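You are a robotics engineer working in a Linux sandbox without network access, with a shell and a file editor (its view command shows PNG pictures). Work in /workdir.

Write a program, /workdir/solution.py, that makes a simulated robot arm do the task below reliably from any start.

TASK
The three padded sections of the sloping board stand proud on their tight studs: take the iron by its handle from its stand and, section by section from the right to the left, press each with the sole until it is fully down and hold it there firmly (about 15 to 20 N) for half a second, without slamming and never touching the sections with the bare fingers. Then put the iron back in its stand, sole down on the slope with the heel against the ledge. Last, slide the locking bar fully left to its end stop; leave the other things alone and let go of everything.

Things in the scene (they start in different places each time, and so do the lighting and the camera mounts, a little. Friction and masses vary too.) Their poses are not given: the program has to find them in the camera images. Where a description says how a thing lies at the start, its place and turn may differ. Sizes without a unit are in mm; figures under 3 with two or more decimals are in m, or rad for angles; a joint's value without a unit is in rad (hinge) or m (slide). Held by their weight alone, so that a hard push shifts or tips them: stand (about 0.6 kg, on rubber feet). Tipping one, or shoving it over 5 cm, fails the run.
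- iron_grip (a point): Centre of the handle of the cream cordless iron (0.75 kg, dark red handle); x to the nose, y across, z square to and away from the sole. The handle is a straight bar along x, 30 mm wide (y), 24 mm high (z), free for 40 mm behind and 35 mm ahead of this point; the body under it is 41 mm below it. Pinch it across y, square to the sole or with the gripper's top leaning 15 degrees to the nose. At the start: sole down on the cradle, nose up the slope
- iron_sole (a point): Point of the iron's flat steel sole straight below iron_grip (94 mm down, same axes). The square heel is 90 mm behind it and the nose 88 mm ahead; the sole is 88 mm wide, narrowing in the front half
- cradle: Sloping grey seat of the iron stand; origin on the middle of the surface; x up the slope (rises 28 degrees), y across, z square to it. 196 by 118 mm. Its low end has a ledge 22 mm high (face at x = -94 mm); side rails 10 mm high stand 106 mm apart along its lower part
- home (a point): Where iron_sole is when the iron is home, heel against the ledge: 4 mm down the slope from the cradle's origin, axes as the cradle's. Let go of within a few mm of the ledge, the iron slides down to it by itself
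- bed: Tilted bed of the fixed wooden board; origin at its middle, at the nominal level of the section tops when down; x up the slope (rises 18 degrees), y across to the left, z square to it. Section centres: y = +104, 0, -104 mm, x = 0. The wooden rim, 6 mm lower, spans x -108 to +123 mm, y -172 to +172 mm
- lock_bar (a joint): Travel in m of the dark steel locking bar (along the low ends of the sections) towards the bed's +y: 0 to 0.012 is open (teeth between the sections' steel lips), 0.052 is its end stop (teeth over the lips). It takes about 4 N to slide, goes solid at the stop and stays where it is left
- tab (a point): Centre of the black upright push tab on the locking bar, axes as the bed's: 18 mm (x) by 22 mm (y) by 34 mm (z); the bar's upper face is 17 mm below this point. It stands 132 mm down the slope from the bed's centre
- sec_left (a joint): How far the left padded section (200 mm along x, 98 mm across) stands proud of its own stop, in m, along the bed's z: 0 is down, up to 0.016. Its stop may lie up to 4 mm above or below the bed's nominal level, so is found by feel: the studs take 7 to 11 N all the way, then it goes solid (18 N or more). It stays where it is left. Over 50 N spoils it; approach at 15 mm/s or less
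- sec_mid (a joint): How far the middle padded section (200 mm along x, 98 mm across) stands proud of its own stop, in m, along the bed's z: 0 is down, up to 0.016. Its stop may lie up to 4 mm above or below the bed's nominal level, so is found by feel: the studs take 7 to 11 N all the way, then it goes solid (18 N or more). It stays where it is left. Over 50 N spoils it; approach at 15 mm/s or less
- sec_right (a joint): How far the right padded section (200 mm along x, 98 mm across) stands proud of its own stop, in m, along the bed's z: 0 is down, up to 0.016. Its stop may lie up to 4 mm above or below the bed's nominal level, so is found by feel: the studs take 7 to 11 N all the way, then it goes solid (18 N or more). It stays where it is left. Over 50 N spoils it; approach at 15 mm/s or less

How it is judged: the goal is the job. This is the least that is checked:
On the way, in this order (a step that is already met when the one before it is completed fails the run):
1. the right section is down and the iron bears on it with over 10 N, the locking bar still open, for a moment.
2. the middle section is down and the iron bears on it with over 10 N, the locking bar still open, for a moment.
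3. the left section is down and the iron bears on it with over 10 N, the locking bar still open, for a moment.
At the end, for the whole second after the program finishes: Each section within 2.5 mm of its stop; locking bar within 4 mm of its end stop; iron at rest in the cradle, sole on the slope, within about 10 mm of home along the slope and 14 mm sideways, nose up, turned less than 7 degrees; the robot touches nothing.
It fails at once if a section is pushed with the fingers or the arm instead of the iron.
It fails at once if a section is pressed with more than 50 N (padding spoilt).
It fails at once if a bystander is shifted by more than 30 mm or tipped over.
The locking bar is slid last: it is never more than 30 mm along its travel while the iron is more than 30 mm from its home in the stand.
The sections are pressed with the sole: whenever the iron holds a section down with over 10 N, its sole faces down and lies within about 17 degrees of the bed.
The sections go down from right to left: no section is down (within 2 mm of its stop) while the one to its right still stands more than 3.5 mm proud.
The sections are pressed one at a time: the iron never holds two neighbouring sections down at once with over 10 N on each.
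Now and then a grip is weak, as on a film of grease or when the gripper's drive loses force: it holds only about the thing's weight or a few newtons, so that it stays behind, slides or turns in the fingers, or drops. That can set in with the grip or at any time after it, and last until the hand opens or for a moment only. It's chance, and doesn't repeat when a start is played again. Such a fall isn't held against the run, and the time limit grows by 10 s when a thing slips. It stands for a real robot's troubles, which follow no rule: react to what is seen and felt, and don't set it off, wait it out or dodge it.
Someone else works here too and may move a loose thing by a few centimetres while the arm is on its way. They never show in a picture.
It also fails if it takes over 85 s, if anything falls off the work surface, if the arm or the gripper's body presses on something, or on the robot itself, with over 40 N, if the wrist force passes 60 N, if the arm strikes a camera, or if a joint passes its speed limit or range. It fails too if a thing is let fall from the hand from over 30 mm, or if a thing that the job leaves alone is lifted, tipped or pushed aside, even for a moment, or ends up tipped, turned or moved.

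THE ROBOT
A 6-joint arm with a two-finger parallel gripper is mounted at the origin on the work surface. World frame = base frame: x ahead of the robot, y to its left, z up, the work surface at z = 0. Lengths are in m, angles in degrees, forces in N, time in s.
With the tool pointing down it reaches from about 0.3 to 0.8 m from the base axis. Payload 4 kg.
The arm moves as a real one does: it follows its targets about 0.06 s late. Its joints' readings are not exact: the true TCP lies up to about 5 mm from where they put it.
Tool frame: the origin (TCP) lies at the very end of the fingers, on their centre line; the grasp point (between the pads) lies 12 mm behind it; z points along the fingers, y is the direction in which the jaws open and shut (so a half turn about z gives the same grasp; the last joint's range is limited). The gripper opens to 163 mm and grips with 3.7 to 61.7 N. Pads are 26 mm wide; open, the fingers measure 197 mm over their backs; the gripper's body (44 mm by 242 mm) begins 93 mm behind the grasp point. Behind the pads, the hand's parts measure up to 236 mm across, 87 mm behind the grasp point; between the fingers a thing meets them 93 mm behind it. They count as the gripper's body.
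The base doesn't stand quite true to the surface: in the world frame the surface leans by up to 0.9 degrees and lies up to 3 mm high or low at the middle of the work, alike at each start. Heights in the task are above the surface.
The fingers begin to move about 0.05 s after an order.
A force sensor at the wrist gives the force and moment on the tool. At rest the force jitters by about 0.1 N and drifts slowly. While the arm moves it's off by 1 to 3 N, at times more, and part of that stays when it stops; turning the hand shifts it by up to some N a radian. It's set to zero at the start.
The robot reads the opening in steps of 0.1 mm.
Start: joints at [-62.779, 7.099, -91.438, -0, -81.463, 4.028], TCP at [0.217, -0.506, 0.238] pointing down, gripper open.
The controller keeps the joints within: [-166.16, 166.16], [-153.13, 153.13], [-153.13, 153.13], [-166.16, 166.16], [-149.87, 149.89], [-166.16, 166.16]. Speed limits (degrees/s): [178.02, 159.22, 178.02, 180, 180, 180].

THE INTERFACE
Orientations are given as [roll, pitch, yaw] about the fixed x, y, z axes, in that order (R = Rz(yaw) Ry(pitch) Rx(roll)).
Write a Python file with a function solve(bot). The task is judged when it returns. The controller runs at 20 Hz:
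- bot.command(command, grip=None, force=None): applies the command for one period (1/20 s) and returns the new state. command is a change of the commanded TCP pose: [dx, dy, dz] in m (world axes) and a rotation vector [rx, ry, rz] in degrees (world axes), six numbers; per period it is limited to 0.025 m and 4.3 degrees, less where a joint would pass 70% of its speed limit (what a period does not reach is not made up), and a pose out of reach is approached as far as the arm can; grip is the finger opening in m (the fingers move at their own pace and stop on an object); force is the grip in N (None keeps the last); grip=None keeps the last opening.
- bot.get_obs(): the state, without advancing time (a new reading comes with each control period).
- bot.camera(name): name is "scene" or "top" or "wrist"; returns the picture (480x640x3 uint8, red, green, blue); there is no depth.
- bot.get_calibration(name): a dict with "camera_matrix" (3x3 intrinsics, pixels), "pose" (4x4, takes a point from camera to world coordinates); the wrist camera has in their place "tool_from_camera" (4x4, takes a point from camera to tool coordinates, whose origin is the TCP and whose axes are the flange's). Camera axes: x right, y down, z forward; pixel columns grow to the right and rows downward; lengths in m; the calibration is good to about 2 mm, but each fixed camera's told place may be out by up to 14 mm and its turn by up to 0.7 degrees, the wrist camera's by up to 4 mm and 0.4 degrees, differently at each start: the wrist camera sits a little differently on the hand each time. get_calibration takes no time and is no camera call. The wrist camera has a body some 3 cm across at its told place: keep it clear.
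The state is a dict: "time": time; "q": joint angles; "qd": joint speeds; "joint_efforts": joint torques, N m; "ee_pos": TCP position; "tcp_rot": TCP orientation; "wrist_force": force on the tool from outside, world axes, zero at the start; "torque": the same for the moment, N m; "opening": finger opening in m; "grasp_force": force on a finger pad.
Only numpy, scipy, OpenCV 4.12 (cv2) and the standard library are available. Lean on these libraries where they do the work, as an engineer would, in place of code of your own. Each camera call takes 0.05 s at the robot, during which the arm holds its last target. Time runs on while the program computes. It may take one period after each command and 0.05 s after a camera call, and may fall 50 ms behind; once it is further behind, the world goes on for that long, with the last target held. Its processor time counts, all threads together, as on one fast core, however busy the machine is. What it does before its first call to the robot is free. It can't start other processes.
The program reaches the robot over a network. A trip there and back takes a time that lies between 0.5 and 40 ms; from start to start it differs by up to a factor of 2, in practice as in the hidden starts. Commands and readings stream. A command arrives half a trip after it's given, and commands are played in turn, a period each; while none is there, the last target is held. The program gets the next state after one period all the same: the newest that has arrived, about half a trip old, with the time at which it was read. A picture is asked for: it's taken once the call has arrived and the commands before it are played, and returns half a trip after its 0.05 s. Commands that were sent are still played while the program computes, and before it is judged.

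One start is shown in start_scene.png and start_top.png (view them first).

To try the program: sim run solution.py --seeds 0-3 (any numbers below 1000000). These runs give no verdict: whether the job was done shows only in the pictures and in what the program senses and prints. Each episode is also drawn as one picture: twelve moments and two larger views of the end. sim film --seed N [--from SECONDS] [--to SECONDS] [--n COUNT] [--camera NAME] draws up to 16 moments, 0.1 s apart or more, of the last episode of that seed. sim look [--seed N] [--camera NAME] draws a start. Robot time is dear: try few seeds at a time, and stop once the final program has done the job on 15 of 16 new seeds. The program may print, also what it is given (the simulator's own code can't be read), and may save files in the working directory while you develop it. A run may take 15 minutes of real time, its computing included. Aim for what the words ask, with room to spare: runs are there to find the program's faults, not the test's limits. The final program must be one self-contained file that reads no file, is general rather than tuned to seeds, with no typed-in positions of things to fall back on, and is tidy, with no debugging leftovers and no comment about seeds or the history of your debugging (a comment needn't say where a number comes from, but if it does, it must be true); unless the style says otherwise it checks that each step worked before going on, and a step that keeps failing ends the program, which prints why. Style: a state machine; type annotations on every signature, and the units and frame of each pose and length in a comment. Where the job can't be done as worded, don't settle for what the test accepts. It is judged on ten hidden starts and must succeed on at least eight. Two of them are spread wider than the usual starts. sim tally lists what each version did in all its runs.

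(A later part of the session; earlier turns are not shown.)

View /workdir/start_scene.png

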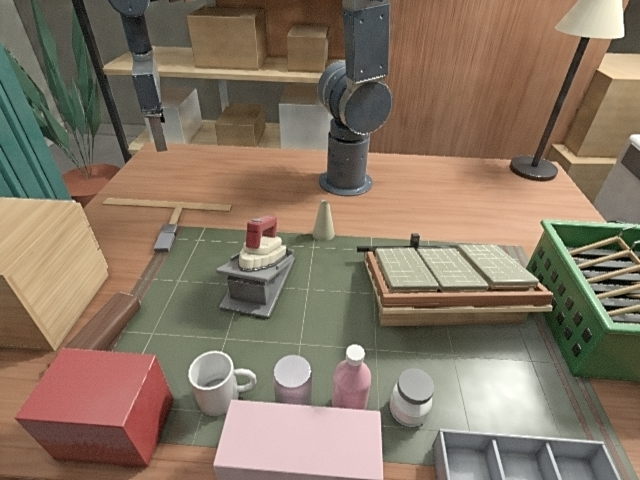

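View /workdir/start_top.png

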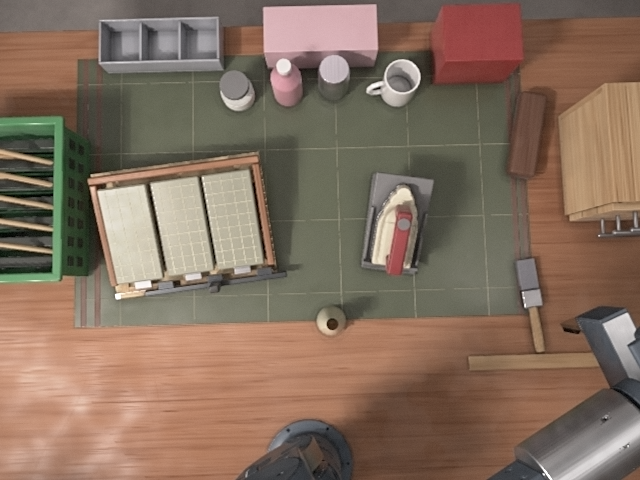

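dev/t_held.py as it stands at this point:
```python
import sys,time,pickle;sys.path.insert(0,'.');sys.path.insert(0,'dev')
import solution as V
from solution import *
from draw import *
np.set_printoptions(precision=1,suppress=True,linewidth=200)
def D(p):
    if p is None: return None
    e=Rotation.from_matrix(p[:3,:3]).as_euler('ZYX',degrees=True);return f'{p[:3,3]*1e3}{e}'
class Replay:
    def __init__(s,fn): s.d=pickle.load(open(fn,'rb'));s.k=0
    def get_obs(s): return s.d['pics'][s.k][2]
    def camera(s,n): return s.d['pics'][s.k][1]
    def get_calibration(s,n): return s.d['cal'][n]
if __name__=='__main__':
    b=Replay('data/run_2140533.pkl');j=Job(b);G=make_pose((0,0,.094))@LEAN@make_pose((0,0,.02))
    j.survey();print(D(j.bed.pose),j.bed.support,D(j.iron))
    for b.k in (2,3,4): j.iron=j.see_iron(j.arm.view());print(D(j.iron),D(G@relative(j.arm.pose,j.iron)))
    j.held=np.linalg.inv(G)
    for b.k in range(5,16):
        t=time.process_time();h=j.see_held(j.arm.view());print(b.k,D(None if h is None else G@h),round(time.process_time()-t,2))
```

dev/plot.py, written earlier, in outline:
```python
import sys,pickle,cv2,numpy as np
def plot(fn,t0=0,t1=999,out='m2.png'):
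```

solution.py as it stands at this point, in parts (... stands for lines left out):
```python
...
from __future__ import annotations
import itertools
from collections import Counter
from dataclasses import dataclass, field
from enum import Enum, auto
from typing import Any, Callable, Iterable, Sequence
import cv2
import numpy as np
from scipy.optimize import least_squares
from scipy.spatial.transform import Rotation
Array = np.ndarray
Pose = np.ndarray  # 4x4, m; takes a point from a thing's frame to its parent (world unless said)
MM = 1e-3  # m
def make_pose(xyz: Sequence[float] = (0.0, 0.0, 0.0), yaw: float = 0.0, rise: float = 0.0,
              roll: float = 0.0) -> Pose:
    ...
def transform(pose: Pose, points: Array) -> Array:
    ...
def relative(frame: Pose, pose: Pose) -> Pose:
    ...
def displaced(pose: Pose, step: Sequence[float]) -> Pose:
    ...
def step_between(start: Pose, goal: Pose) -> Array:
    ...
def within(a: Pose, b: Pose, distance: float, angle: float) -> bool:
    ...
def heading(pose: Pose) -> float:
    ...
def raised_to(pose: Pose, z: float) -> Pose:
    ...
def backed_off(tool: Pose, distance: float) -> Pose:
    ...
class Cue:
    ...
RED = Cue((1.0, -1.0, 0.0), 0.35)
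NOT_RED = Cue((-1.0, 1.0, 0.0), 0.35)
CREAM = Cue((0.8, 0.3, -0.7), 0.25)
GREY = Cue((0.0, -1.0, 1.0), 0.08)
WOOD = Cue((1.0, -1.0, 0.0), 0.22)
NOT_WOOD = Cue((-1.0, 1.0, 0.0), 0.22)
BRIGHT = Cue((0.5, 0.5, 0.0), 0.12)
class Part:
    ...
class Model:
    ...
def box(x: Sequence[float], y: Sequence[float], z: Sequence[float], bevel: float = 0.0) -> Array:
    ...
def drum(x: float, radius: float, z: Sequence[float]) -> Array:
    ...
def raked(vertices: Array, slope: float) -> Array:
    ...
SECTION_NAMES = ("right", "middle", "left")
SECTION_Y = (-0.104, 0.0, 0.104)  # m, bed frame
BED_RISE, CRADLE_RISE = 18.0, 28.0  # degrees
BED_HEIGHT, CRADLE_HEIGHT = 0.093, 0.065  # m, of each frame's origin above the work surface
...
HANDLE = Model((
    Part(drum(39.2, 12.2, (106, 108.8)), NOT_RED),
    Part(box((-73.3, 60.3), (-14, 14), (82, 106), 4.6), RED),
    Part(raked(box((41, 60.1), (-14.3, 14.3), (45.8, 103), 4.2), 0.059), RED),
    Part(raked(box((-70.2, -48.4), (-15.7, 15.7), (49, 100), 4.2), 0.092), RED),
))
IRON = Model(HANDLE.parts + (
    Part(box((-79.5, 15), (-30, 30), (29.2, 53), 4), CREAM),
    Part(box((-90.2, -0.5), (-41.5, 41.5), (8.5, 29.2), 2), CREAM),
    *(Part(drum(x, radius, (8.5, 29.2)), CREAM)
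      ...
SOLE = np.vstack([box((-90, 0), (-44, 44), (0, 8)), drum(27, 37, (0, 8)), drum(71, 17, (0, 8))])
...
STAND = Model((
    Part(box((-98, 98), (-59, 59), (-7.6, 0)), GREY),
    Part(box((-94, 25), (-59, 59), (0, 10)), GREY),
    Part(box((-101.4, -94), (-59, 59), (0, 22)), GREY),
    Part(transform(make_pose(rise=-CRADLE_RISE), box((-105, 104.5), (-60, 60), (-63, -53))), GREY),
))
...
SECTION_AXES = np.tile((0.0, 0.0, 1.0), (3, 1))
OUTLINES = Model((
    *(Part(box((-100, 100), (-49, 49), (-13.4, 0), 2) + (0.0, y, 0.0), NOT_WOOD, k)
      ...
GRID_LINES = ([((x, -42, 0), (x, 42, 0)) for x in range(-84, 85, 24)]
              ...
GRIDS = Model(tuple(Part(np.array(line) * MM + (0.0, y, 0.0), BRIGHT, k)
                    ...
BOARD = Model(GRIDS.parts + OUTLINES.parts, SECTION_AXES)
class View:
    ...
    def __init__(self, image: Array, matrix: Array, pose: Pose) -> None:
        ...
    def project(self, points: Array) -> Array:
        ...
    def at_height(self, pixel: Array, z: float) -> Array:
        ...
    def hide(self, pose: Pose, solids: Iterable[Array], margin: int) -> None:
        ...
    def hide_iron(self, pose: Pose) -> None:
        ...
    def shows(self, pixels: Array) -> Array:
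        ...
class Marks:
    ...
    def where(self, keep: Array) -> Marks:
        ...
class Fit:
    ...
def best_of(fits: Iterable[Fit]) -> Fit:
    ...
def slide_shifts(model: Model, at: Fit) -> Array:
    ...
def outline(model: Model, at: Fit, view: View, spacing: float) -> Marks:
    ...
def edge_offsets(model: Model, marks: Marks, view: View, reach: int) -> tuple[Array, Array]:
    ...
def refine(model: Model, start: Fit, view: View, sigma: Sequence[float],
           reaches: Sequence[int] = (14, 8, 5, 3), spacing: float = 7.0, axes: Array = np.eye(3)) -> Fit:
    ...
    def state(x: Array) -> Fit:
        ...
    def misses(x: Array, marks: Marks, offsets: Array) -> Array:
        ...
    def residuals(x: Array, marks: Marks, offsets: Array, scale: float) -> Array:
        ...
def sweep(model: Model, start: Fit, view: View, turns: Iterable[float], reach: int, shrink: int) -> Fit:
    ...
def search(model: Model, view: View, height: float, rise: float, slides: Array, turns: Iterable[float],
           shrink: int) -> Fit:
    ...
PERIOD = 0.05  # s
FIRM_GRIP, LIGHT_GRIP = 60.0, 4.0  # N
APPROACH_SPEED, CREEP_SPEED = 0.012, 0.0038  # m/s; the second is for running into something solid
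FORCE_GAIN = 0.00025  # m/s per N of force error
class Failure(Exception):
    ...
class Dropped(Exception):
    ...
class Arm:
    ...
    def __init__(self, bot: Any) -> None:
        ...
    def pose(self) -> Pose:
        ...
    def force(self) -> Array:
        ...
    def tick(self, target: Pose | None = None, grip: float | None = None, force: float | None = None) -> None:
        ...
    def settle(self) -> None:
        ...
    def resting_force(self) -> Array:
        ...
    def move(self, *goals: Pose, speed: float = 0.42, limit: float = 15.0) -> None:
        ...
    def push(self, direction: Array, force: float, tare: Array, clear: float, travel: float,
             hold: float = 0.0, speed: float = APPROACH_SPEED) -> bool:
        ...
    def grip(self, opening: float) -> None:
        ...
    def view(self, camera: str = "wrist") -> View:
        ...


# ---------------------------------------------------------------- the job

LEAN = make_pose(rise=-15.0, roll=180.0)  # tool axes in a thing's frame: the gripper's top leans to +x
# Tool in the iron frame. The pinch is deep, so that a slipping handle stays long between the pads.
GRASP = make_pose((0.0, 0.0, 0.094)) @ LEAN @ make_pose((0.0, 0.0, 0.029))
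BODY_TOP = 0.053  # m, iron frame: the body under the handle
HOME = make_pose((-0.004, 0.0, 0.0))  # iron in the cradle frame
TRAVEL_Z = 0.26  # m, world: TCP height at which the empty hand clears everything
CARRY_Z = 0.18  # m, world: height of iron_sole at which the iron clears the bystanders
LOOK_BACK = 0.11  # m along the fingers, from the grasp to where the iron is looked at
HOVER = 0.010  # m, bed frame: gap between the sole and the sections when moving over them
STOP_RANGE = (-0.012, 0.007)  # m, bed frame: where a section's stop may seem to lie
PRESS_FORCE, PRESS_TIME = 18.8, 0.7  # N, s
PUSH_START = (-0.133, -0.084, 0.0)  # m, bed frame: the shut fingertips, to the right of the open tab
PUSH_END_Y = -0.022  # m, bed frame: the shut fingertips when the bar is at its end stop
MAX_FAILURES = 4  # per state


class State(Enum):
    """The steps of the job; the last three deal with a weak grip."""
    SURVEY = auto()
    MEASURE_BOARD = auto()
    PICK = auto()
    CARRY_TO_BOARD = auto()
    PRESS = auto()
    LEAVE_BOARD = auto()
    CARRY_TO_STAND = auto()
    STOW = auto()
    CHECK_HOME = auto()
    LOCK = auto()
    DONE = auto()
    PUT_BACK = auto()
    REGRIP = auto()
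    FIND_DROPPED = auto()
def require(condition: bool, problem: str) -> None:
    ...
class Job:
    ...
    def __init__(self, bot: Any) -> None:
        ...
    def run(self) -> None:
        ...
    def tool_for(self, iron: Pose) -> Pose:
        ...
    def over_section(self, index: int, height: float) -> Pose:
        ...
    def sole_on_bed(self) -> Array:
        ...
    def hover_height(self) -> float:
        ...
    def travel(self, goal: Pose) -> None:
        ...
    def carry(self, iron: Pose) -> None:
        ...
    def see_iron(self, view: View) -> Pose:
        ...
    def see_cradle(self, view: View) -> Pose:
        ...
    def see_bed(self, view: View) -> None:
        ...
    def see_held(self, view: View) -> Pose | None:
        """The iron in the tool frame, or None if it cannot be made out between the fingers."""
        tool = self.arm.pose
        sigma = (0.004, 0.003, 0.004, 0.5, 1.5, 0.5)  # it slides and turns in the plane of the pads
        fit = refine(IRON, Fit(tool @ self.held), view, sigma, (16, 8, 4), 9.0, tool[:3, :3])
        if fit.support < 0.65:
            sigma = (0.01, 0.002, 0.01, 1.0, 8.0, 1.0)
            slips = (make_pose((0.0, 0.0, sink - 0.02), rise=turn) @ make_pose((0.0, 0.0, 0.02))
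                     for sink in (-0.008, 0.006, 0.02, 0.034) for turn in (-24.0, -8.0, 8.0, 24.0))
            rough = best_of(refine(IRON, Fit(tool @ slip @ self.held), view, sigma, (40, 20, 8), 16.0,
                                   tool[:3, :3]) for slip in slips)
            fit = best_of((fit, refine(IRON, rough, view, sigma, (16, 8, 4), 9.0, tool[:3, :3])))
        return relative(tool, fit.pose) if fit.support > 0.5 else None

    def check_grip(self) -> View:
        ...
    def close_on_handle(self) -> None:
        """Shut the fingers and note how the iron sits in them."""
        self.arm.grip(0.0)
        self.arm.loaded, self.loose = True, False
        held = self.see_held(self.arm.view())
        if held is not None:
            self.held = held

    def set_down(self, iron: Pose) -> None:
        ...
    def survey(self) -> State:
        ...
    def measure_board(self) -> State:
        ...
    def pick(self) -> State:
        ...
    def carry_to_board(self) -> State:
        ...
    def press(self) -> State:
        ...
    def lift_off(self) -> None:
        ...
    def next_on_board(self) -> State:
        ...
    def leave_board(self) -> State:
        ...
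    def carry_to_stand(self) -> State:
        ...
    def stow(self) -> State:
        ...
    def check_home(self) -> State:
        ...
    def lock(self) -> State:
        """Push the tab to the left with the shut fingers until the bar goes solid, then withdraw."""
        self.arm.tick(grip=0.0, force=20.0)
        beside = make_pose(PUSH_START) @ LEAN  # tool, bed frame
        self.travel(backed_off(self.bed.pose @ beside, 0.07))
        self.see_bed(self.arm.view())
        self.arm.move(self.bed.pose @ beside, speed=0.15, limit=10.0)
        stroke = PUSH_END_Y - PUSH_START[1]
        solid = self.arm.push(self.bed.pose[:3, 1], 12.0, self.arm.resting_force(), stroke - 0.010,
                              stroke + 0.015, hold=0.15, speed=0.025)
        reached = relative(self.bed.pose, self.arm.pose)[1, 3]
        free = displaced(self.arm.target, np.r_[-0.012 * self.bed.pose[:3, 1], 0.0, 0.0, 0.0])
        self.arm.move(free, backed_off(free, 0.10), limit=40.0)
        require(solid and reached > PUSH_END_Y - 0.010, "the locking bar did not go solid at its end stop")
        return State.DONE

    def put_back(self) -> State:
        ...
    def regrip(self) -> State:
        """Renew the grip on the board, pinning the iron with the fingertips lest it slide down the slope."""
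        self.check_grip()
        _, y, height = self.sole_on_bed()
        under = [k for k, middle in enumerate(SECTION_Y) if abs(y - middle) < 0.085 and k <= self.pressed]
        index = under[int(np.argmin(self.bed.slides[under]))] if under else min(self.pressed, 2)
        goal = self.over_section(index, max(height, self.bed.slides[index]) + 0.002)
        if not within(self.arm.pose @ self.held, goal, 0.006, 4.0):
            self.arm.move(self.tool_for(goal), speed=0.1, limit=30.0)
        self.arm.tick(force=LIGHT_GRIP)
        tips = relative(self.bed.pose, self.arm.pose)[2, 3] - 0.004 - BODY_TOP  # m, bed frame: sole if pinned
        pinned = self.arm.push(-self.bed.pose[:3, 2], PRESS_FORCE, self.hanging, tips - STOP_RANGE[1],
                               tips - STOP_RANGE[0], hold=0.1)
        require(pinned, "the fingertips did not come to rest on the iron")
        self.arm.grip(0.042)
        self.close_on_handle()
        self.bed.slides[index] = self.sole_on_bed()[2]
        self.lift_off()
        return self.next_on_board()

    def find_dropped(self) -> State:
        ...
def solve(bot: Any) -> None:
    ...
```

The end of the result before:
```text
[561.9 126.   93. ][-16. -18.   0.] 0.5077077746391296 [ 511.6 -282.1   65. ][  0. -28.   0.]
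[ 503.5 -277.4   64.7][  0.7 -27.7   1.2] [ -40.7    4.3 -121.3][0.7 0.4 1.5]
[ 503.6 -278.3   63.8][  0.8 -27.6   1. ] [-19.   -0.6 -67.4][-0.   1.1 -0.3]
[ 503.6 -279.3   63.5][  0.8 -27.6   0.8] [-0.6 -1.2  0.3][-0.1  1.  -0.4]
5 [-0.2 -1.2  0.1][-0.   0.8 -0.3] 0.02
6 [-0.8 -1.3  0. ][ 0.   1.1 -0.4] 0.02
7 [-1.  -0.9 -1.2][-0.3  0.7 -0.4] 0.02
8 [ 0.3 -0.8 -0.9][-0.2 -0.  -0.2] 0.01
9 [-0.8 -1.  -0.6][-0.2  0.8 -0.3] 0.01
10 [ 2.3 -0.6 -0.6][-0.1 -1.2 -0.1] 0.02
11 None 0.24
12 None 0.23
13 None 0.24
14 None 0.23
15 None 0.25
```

```bash
cd /workdir; python3 - <<'E'
s=open('solution.py').read()
a=s.index("            slips = (make_pose((0.0, 0.0, sink");b=s.index("        return relative(tool, fit.pose) if fit.support")
s=s[:a]+'''            slips = (make_pose((0.0, 0.0, sink - 0.02), rise=turn) @ make_pose((0.0, 0.0, 0.02))
                     for sink in (0.0, 0.016, 0.032) for turn in (-20.0, 0.0, 20.0))  # tool frame
            starts = (sweep(HANDLE, Fit(tool @ slip @ self.held), view, (0,), 160, 4) for slip in slips)
            rough = best_of(refine(IRON, start, view, sigma, (40, 20, 8), 16.0, tool[:3, :3]) for start in starts)
            fit = best_of((fit, refine(IRON, rough, view, sigma, (16, 8, 4), 9.0, tool[:3, :3])))
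'''+s[b:]
s=s.replace("sigma = (0.01, 0.002, 0.01, 1.0, 8.0, 1.0)","sigma = (0.01, 0.004, 0.01, 1.5, 8.0, 1.5)")
open('solution.py','w').write(s)
E
OPENBLAS_NUM_THREADS=1 python3 dev/t_held.py | tail -6; cat solution.py dev/wrap.py > dev/run.py; sim run dev/run.py --seeds 1
```

```text
10 [ 2.3 -0.6 -0.6][-0.1 -1.2 -0.1] 0.02
11 [-34.4   3.2  -0.3][ 7.  -2.4  0. ] 0.22
12 [-34.5   3.2  -0.5][ 6.9 -2.4 -0. ] 0.21
13 [-34.7   3.3  -0.6][ 6.9 -2.4 -0. ] 0.22
14 [-33.5  -2.2   0.9][ 2.8 -1.6  0.3] 0.21
15 [-33.   -2.1   1. ][ 2.6 -1.8  0.5] 0.22
seed 1: ran (47.91 s, 0.86 s of it while the program computed)
  peaks (forces smoothed over 0.04 s; joint_speed as a share of its limit): {'wrist_N': 12.75, 'joint_speed': 0.41}
  printed:
       0.1 survey [579.2 111.3  93. ][-20. -18.   0.] 0.51 [ 592.3 -217.1   65. ][ -8. -28.   0.]
       4.4 bed [586.8  98.3  89.3][-18.7 -17.2   0.1][10.7  9.4 10.3] sup 0.79/2
       6.6 iron [ 600.1 -225.1   64.6][ -6.9 -27.5   0.8] sup 0.99/2
       8.0 iron [ 599.4 -225.9   63. ][ -6.8 -27.4   0.5] sup 0.91/2
       8.8 held [-2.3  3.  -1.3][ 0.   0.5 -0.1] sup 0.85/1
       9.3 held [-2.9  2.9 -1.4][ 0.1  0.9 -0.2] sup 0.88/1
       11.1 held [-2.9  3.1 -3.2][-0.1  0.3 -0.4] sup 0.77/1
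       11.9 held [-2.9  3.1 -1.7][-0.1  0.7 -0.1] sup 0.87/1
       11.9 bed [587.1  98.9  90.8][-18.8 -17.3   0.4][11.4  9.9 10.3] sup 1.00/1
       17.0 push 18.8 ok=True 4.5s peak 18.9 last 18.2..18.9 [   0.6 -104.3   -2.2][ 0.  -0.1  0. ]
       17.1 held [-3.1  3.3 -2.1][-0.1  0.7 -0. ] sup 0.84/1
       17.9 held [-2.8  3.  -1.8][-0.   0.6 -0.2] sup 0.88/1
       19.0 held [-3.   3.  -2.4][-0.   0.6 -0.3] sup 0.84/1
       19.0 bed [587.5  98.3  90.7][-18.7 -17.3   0.5][-1.7  9.6 10. ] sup 1.00/1
       23.1 push 18.8 ok=True 3.6s peak 19.0 last 18.7..18.9 [ 0.7 -0.3  0.1][ 0.  -0.1  0. ]
       23.2 held [-3.3  3.  -2.1][-0.1  0.8 -0.2] sup 0.82/1
       23.8 held [-2.9  3.  -2.1][-0.   0.6 -0.3] sup 0.82/1
       25.0 held [-3.   2.9 -2.9][-0.   0.5 -0.4] sup 0.79/1
       25.0 bed [588.1  97.8  90.6][-18.7 -17.3   0.5][-1.9  0.4  9.7] sup 1.00/1
       29.3 push 18.8 ok=True 3.8s peak 20.2 last 20.0..20.2 [  0.7 103.6  -1.6][ 0.  -0.1 -0. ]
       29.4 held [-3.4  3.  -3.2][-0.   0.6 -0.4] sup 0.78/1
       29.9 held [-3.1  3.  -3.4][-0.1  0.4 -0.5] sup 0.73/1
       31.4 held [-2.8  3.  -1.5][-0.   0.7 -0.2] sup 0.90/1
       33.1 held [-3.   3.  -1.8][-0.   0.8 -0.2] sup 0.85/1
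       33.1 stand [ 603.4 -225.4   64.7][ -6.7 -27.    0.2] sup 1.00/1
       34.2 held [-3.   2.9 -1.7][ 0.1  0.9 -0.2] sup 0.88/1
       34.2 stand [ 603. -226.   64.][ -6.8 -26.9   0.2] sup 1.00/1
       36.6 push 4.0 ok=True 1.1s peak 3.7 last -0.3..3.7 [ 3.7 -0.4  1.9][ 0.  -0.1  0. ]
       38.3 iron [ 598.  -225.6   63.6][ -6.8 -27.2   0.7] sup 1.00/2
       38.3 stand [ 602.4 -225.7   64.7][ -6.6 -26.6  -0. ] sup 1.00/1
       38.3 HOME offset [-0.4 -0.5  0.9][-0.1 -0.6  0.7] LOCK
       40.9 bed [587.4  98.9  90.6][-18.8 -17.4   0.5][-1.9  0.5 -1.6] sup 1.00/1
       45.6 push 12.0 ok=True 3.5s peak 12.0 last 10.4..12.0 [-132.2  -31.3    0.7]
    Done after 46.6 s.
       min support {'iron': 0.91, 'held': 0.73, 'stand': 1.0, 'bed': 0.79} q range [ 62.8  25.5 122.5  13.7  83.9  49.7]
       saved /workdir/data/run_2146979.pkl
seed 1 drawn, picture: /workdir/pics/film_4_1.png
1 run
```

```bash
cd /workdir; python3 dev/plot.py data/run_2146979.pkl 30 50; python3 -c "
import sys;sys.path.insert(0,'dev');import plot;plot.plot('data/run_2146979.pkl')"
```

View /workdir/pics/film_4_1.png

View /workdir/m1.png

View /workdir/m2.png

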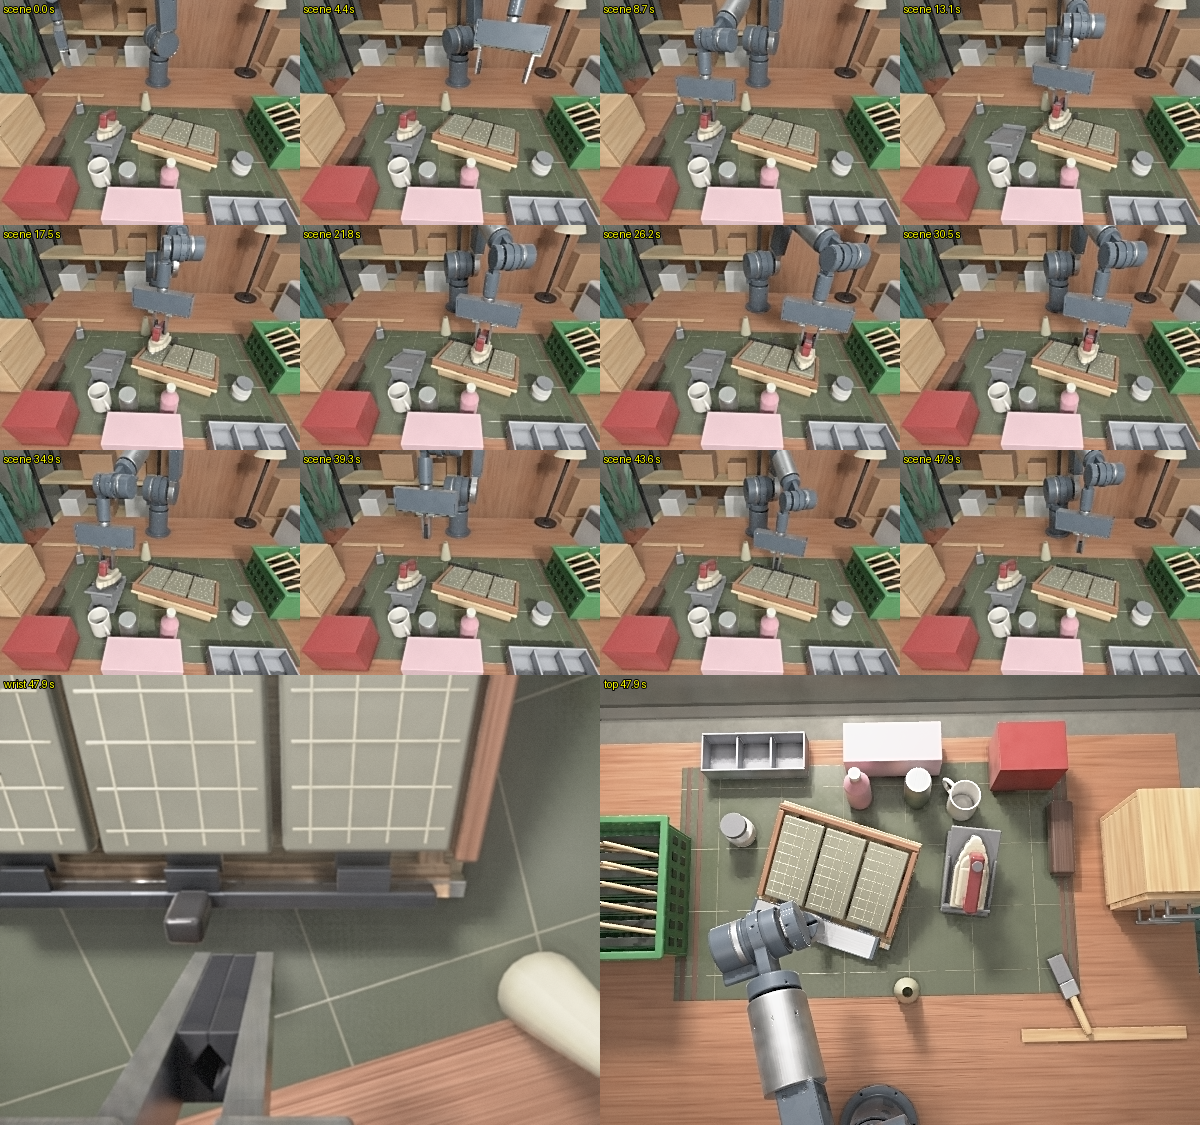

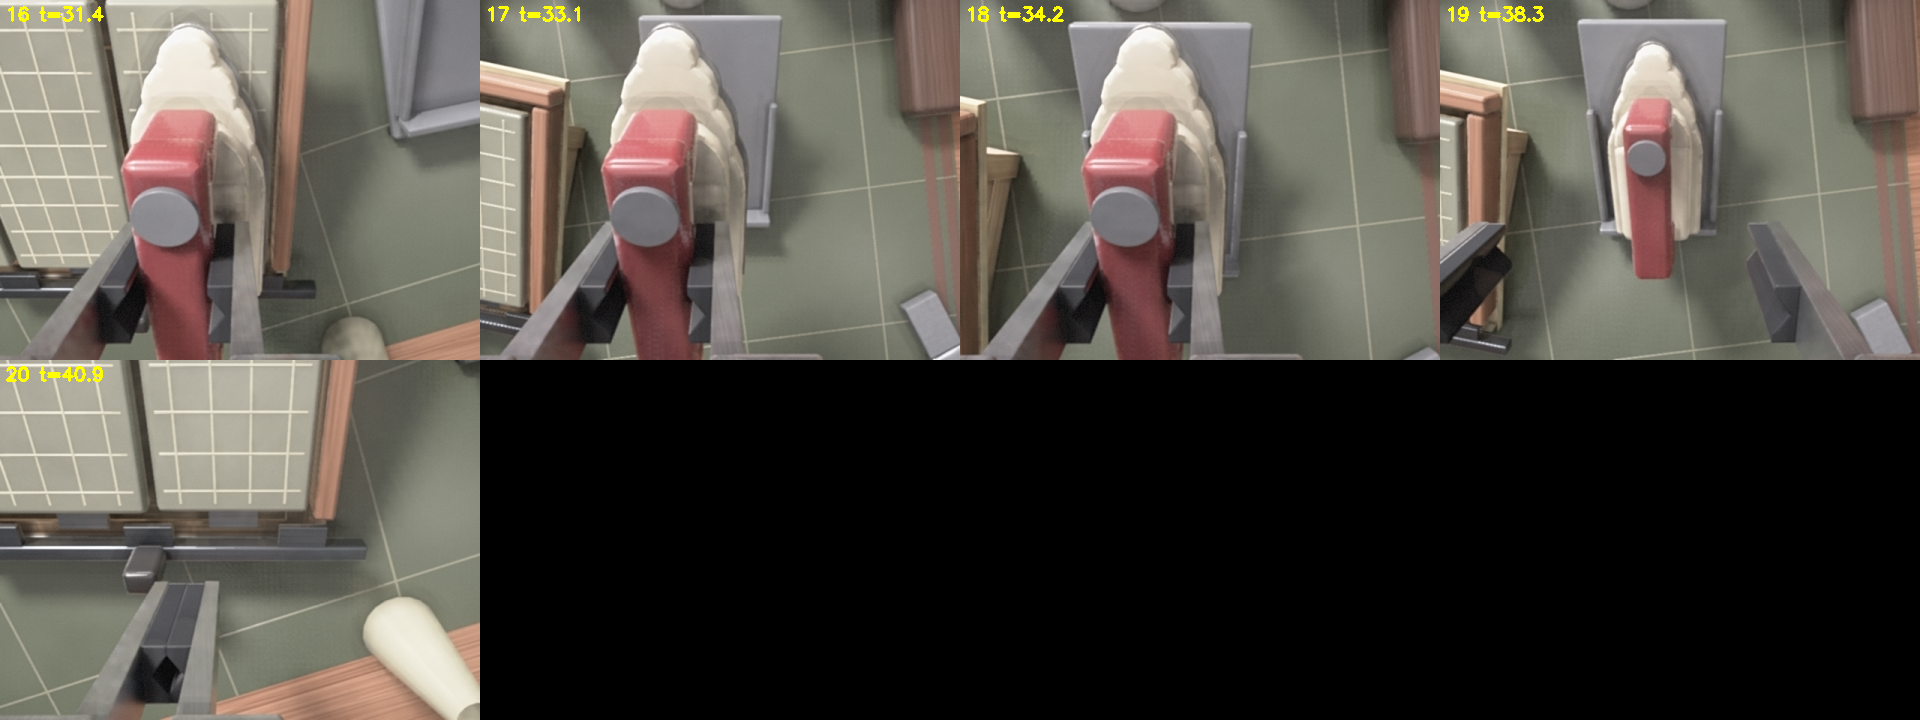

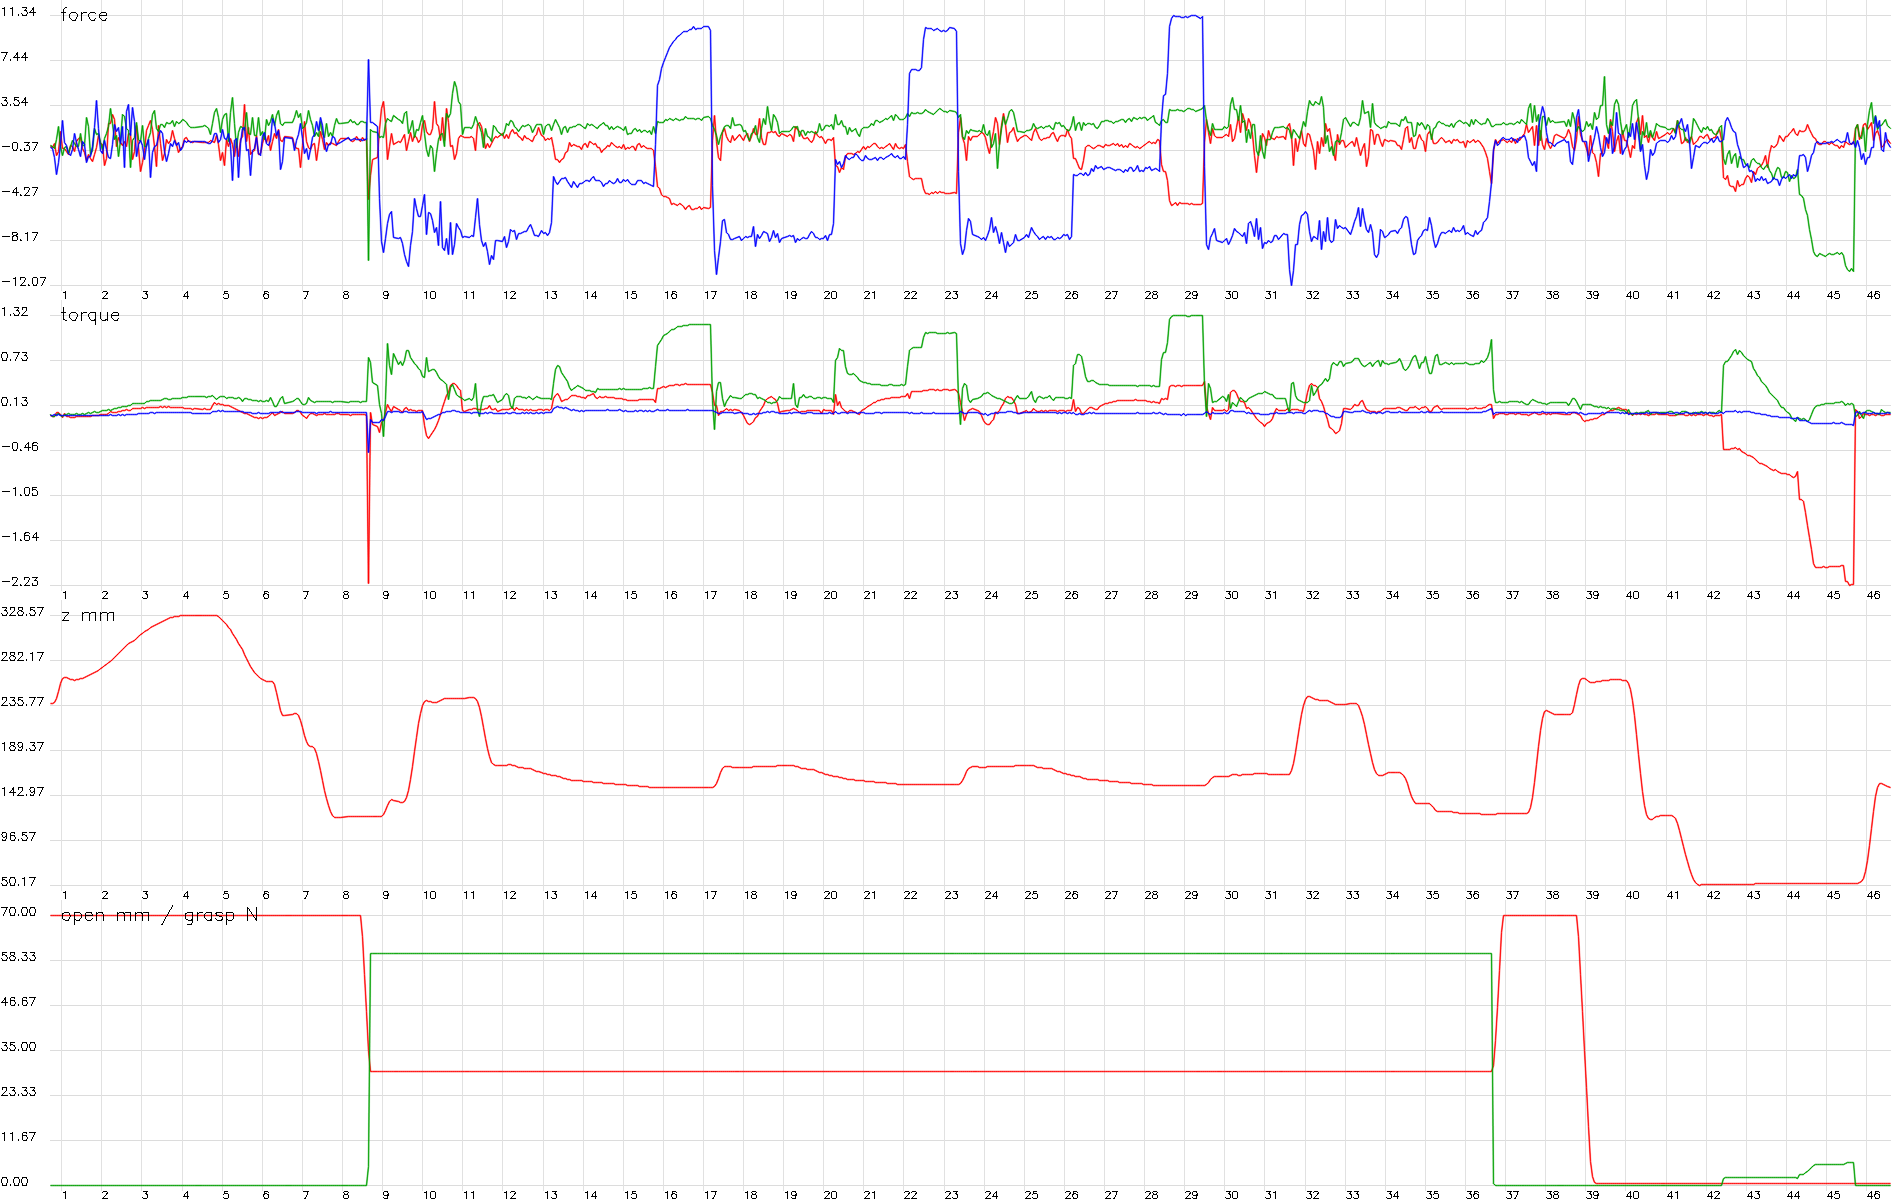

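```bash
cd /workdir; python3 - <<'E'
s=open('solution.py').read()
s=s.replace("PUSH_START = (-0.133, -0.084, 0.0)","PUSH_START = (-0.133, -0.094, 0.0)").replace("PUSH_END_Y = -0.022","PUSH_END_Y = -0.028")
s=s.replace("self.bed.pose[:3, 1], 12.0, self.arm.resting_force(), stroke - 0.010","self.bed.pose[:3, 1], 14.0, self.arm.resting_force(), stroke - 0.009")
s=s.replace('''        """Shut the fingers and note how the iron sits in them."""
        self.arm.grip(0.0)
''','''        """Shut the fingers, gently for the last bit, and note how the iron sits in them."""
        self.arm.grip(NEARLY_SHUT)
        for opening in np.arange(NEARLY_SHUT, 0.026, -0.002):
            self.arm.tick(grip=opening)
        self.arm.grip(0.0)
''')
s=s.replace("        self.arm.grip(0.042)\n        self.close_on_handle()","        self.arm.grip(NEARLY_SHUT)\n        self.close_on_handle()")
s=s.replace("BODY_TOP = 0.053","NEARLY_SHUT = 0.042  # m: an opening at which the pads are just clear of the handle\nBODY_TOP = 0.053")
open('solution.py','w').write(s)
E
(cat solution.py; echo VERBOSE=0; cat dev/wrap.py) > dev/run.py; sim run dev/run.py --seeds 2-5
```

```text
seed 2: ran (53.93 s, 1.48 s of it while the program computed)
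  peaks (forces smoothed over 0.04 s; joint_speed as a share of its limit): {'wrist_N': 14.12, 'joint_speed': 0.38}
  printed:
       18.0 push 18.8 ok=True 4.2s peak 20.7 last 20.4..20.7 [   0.7 -104.5    1.8][ 0.  -0.1 -0. ]
       24.7 push 18.8 ok=True 4.2s peak 19.1 last 18.7..19.1 [ 0.8 -0.5 -2. ][ 0.  -0.1 -0. ]
       31.4 push 18.8 ok=True 4.0s peak 19.6 last 19.3..19.6 [  0.7 103.6  -4.4][ 0.  -0.1  0. ]
       39.9 push 4.0 ok=True 1.7s peak 3.7 last -0.1..3.7 [ 3.8 -0.4 -0.2][ 0.  -0.1  0. ]
       41.6 HOME offset [0.2 0.1 0.2][0.1 0.1 0.2] LOCK
       51.5 push 14.0 ok=True 6.1s peak 13.1 last 12.2..13.1 [-132.4  -27.6    0.7]
    Done after 52.6 s.
       min support {'iron': 0.82, 'held': 0.64, 'stand': 0.98, 'bed': 0.89} q range [ 62.8  26.9 125.2  13.8  83.9  50.2]
       saved /workdir/data/run_2147784.pkl
seed 3: ran (52.88 s, 0.83 s of it while the program computed)
  peaks (forces smoothed over 0.04 s; joint_speed as a share of its limit): {'wrist_N': 15.03, 'joint_speed': 0.37}
  printed:
       18.6 push 18.8 ok=True 4.9s peak 18.8 last 18.1..18.8 [   0.6 -104.4   -3.1][ 0.  -0.1  0. ]
       24.9 push 18.8 ok=True 3.7s peak 19.6 last 19.2..19.6 [ 0.6 -0.4  1.5][ 0.  -0.1 -0. ]
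       31.5 push 18.8 ok=True 4.2s peak 19.6 last 19.4..19.6 [  0.7 103.4  -0.9][ 0.  -0.1 -0. ]
       39.7 push 4.0 ok=True 1.8s peak 4.2 last -0.1..4.2 [ 3.8 -0.4 -0.6][ 0.  -0.1  0. ]
       41.4 HOME offset [-0.1  0.4 -0.7][0.1 0.1 0.6] LOCK
       50.6 push 14.0 ok=True 5.8s peak 13.8 last 12.7..13.8 [-132.5  -28.7    0.7]
    Done after 51.6 s.
       min support {'iron': 0.85, 'held': 0.66, 'stand': 0.98, 'bed': 0.87} q range [ 62.8  28.5 127.3   8.9  83.9  30.6]
       saved /workdir/data/run_2147759.pkl
seed 4: ran (49.24 s, 0.83 s of it while the program computed)
  peaks (forces smoothed over 0.04 s; joint_speed as a share of its limit): {'wrist_N': 40.47, 'joint_speed': 0.38}
  printed:
       16.4 push 18.8 ok=True 3.5s peak 19.2 last 18.9..19.2 [   0.4 -104.5    2.1][-0. -0. -0.]
       23.5 push 18.8 ok=True 4.5s peak 19.7 last 19.4..19.7 [ 0.6 -0.4 -3.4][ 0.  -0.1 -0. ]
       30.2 push 18.8 ok=True 4.0s peak 20.9 last 17.9..20.9 [  0.7 103.6   1. ][ 0.  -0.1 -0. ]
       37.8 push 4.0 ok=True 1.5s peak 4.4 last -0.2..4.4 [ 3.7 -0.4  0.5][ 0.  -0.1  0. ]
       39.5 HOME offset [ 0.7 -0.4  0.4][ 0.1 -0.2  0.5] LOCK
    43.0 s, LOCK: the hand met something on its way
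    45.0 s, LOCK: the hand met something on its way
    45.5 s, LOCK: the hand met something on its way
    47.4 s, LOCK: the hand met something on its way
    47.9 s, LOCK: the hand met something on its way
    Giving up: LOCK keeps failing.
       min support {'iron': 0.84, 'held': 0.67, 'stand': 0.99, 'bed': 0.8} q range [ 62.8  27.6 127.9  12.   83.9  42.2]
       saved /workdir/data/run_2147783.pkl
seed 5: ran (61.7 s, 0.82 s of it while the program computed)
  peaks (forces smoothed over 0.04 s; joint_speed as a share of its limit): {'wrist_N': 14.1, 'joint_speed': 0.38}
  printed:
       22.7 push 18.8 ok=True 6.7s peak 20.2 last 19.9..20.2 [   0.6 -104.3   -8.2][ 0.  -0.1  0. ]
       30.4 push 18.8 ok=True 5.3s peak 18.7 last 18.1..18.7 [ 0.6 -0.4 -6.6][ 0.  -0.1  0. ]
       38.2 push 18.8 ok=True 5.6s peak 20.3 last 17.9..20.3 [  0.7 103.7  -7.1][ 0.  -0.1  0. ]
       46.5 push 4.0 ok=True 0.8s peak 3.3 last -0.1..3.3 [ 3.4 -0.5  3.2][ 0. -0. -0.]
       48.2 HOME offset [ 0.3 -1.8  0.1][-0.  -0.7  0.5] LOCK
       59.3 push 14.0 ok=True 6.4s peak 13.5 last 12.4..13.5 [-132.6  -27.3    0.7]
    Done after 60.4 s.
       min support {'iron': 0.88, 'held': 0.82, 'stand': 0.99, 'bed': 0.88} q range [ 62.8  30.1 115.8  13.5  83.9  48.7]
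       saved /workdir/data/run_2147864.pkl
seed 2 drawn, picture: /workdir/pics/film_8_2.png
seed 3 drawn, picture: /workdir/pics/film_8_3.png
seed 4 drawn, picture: /workdir/pics/film_8_4.png
seed 5 drawn, picture: /workdir/pics/film_8_5.png
4 run
```

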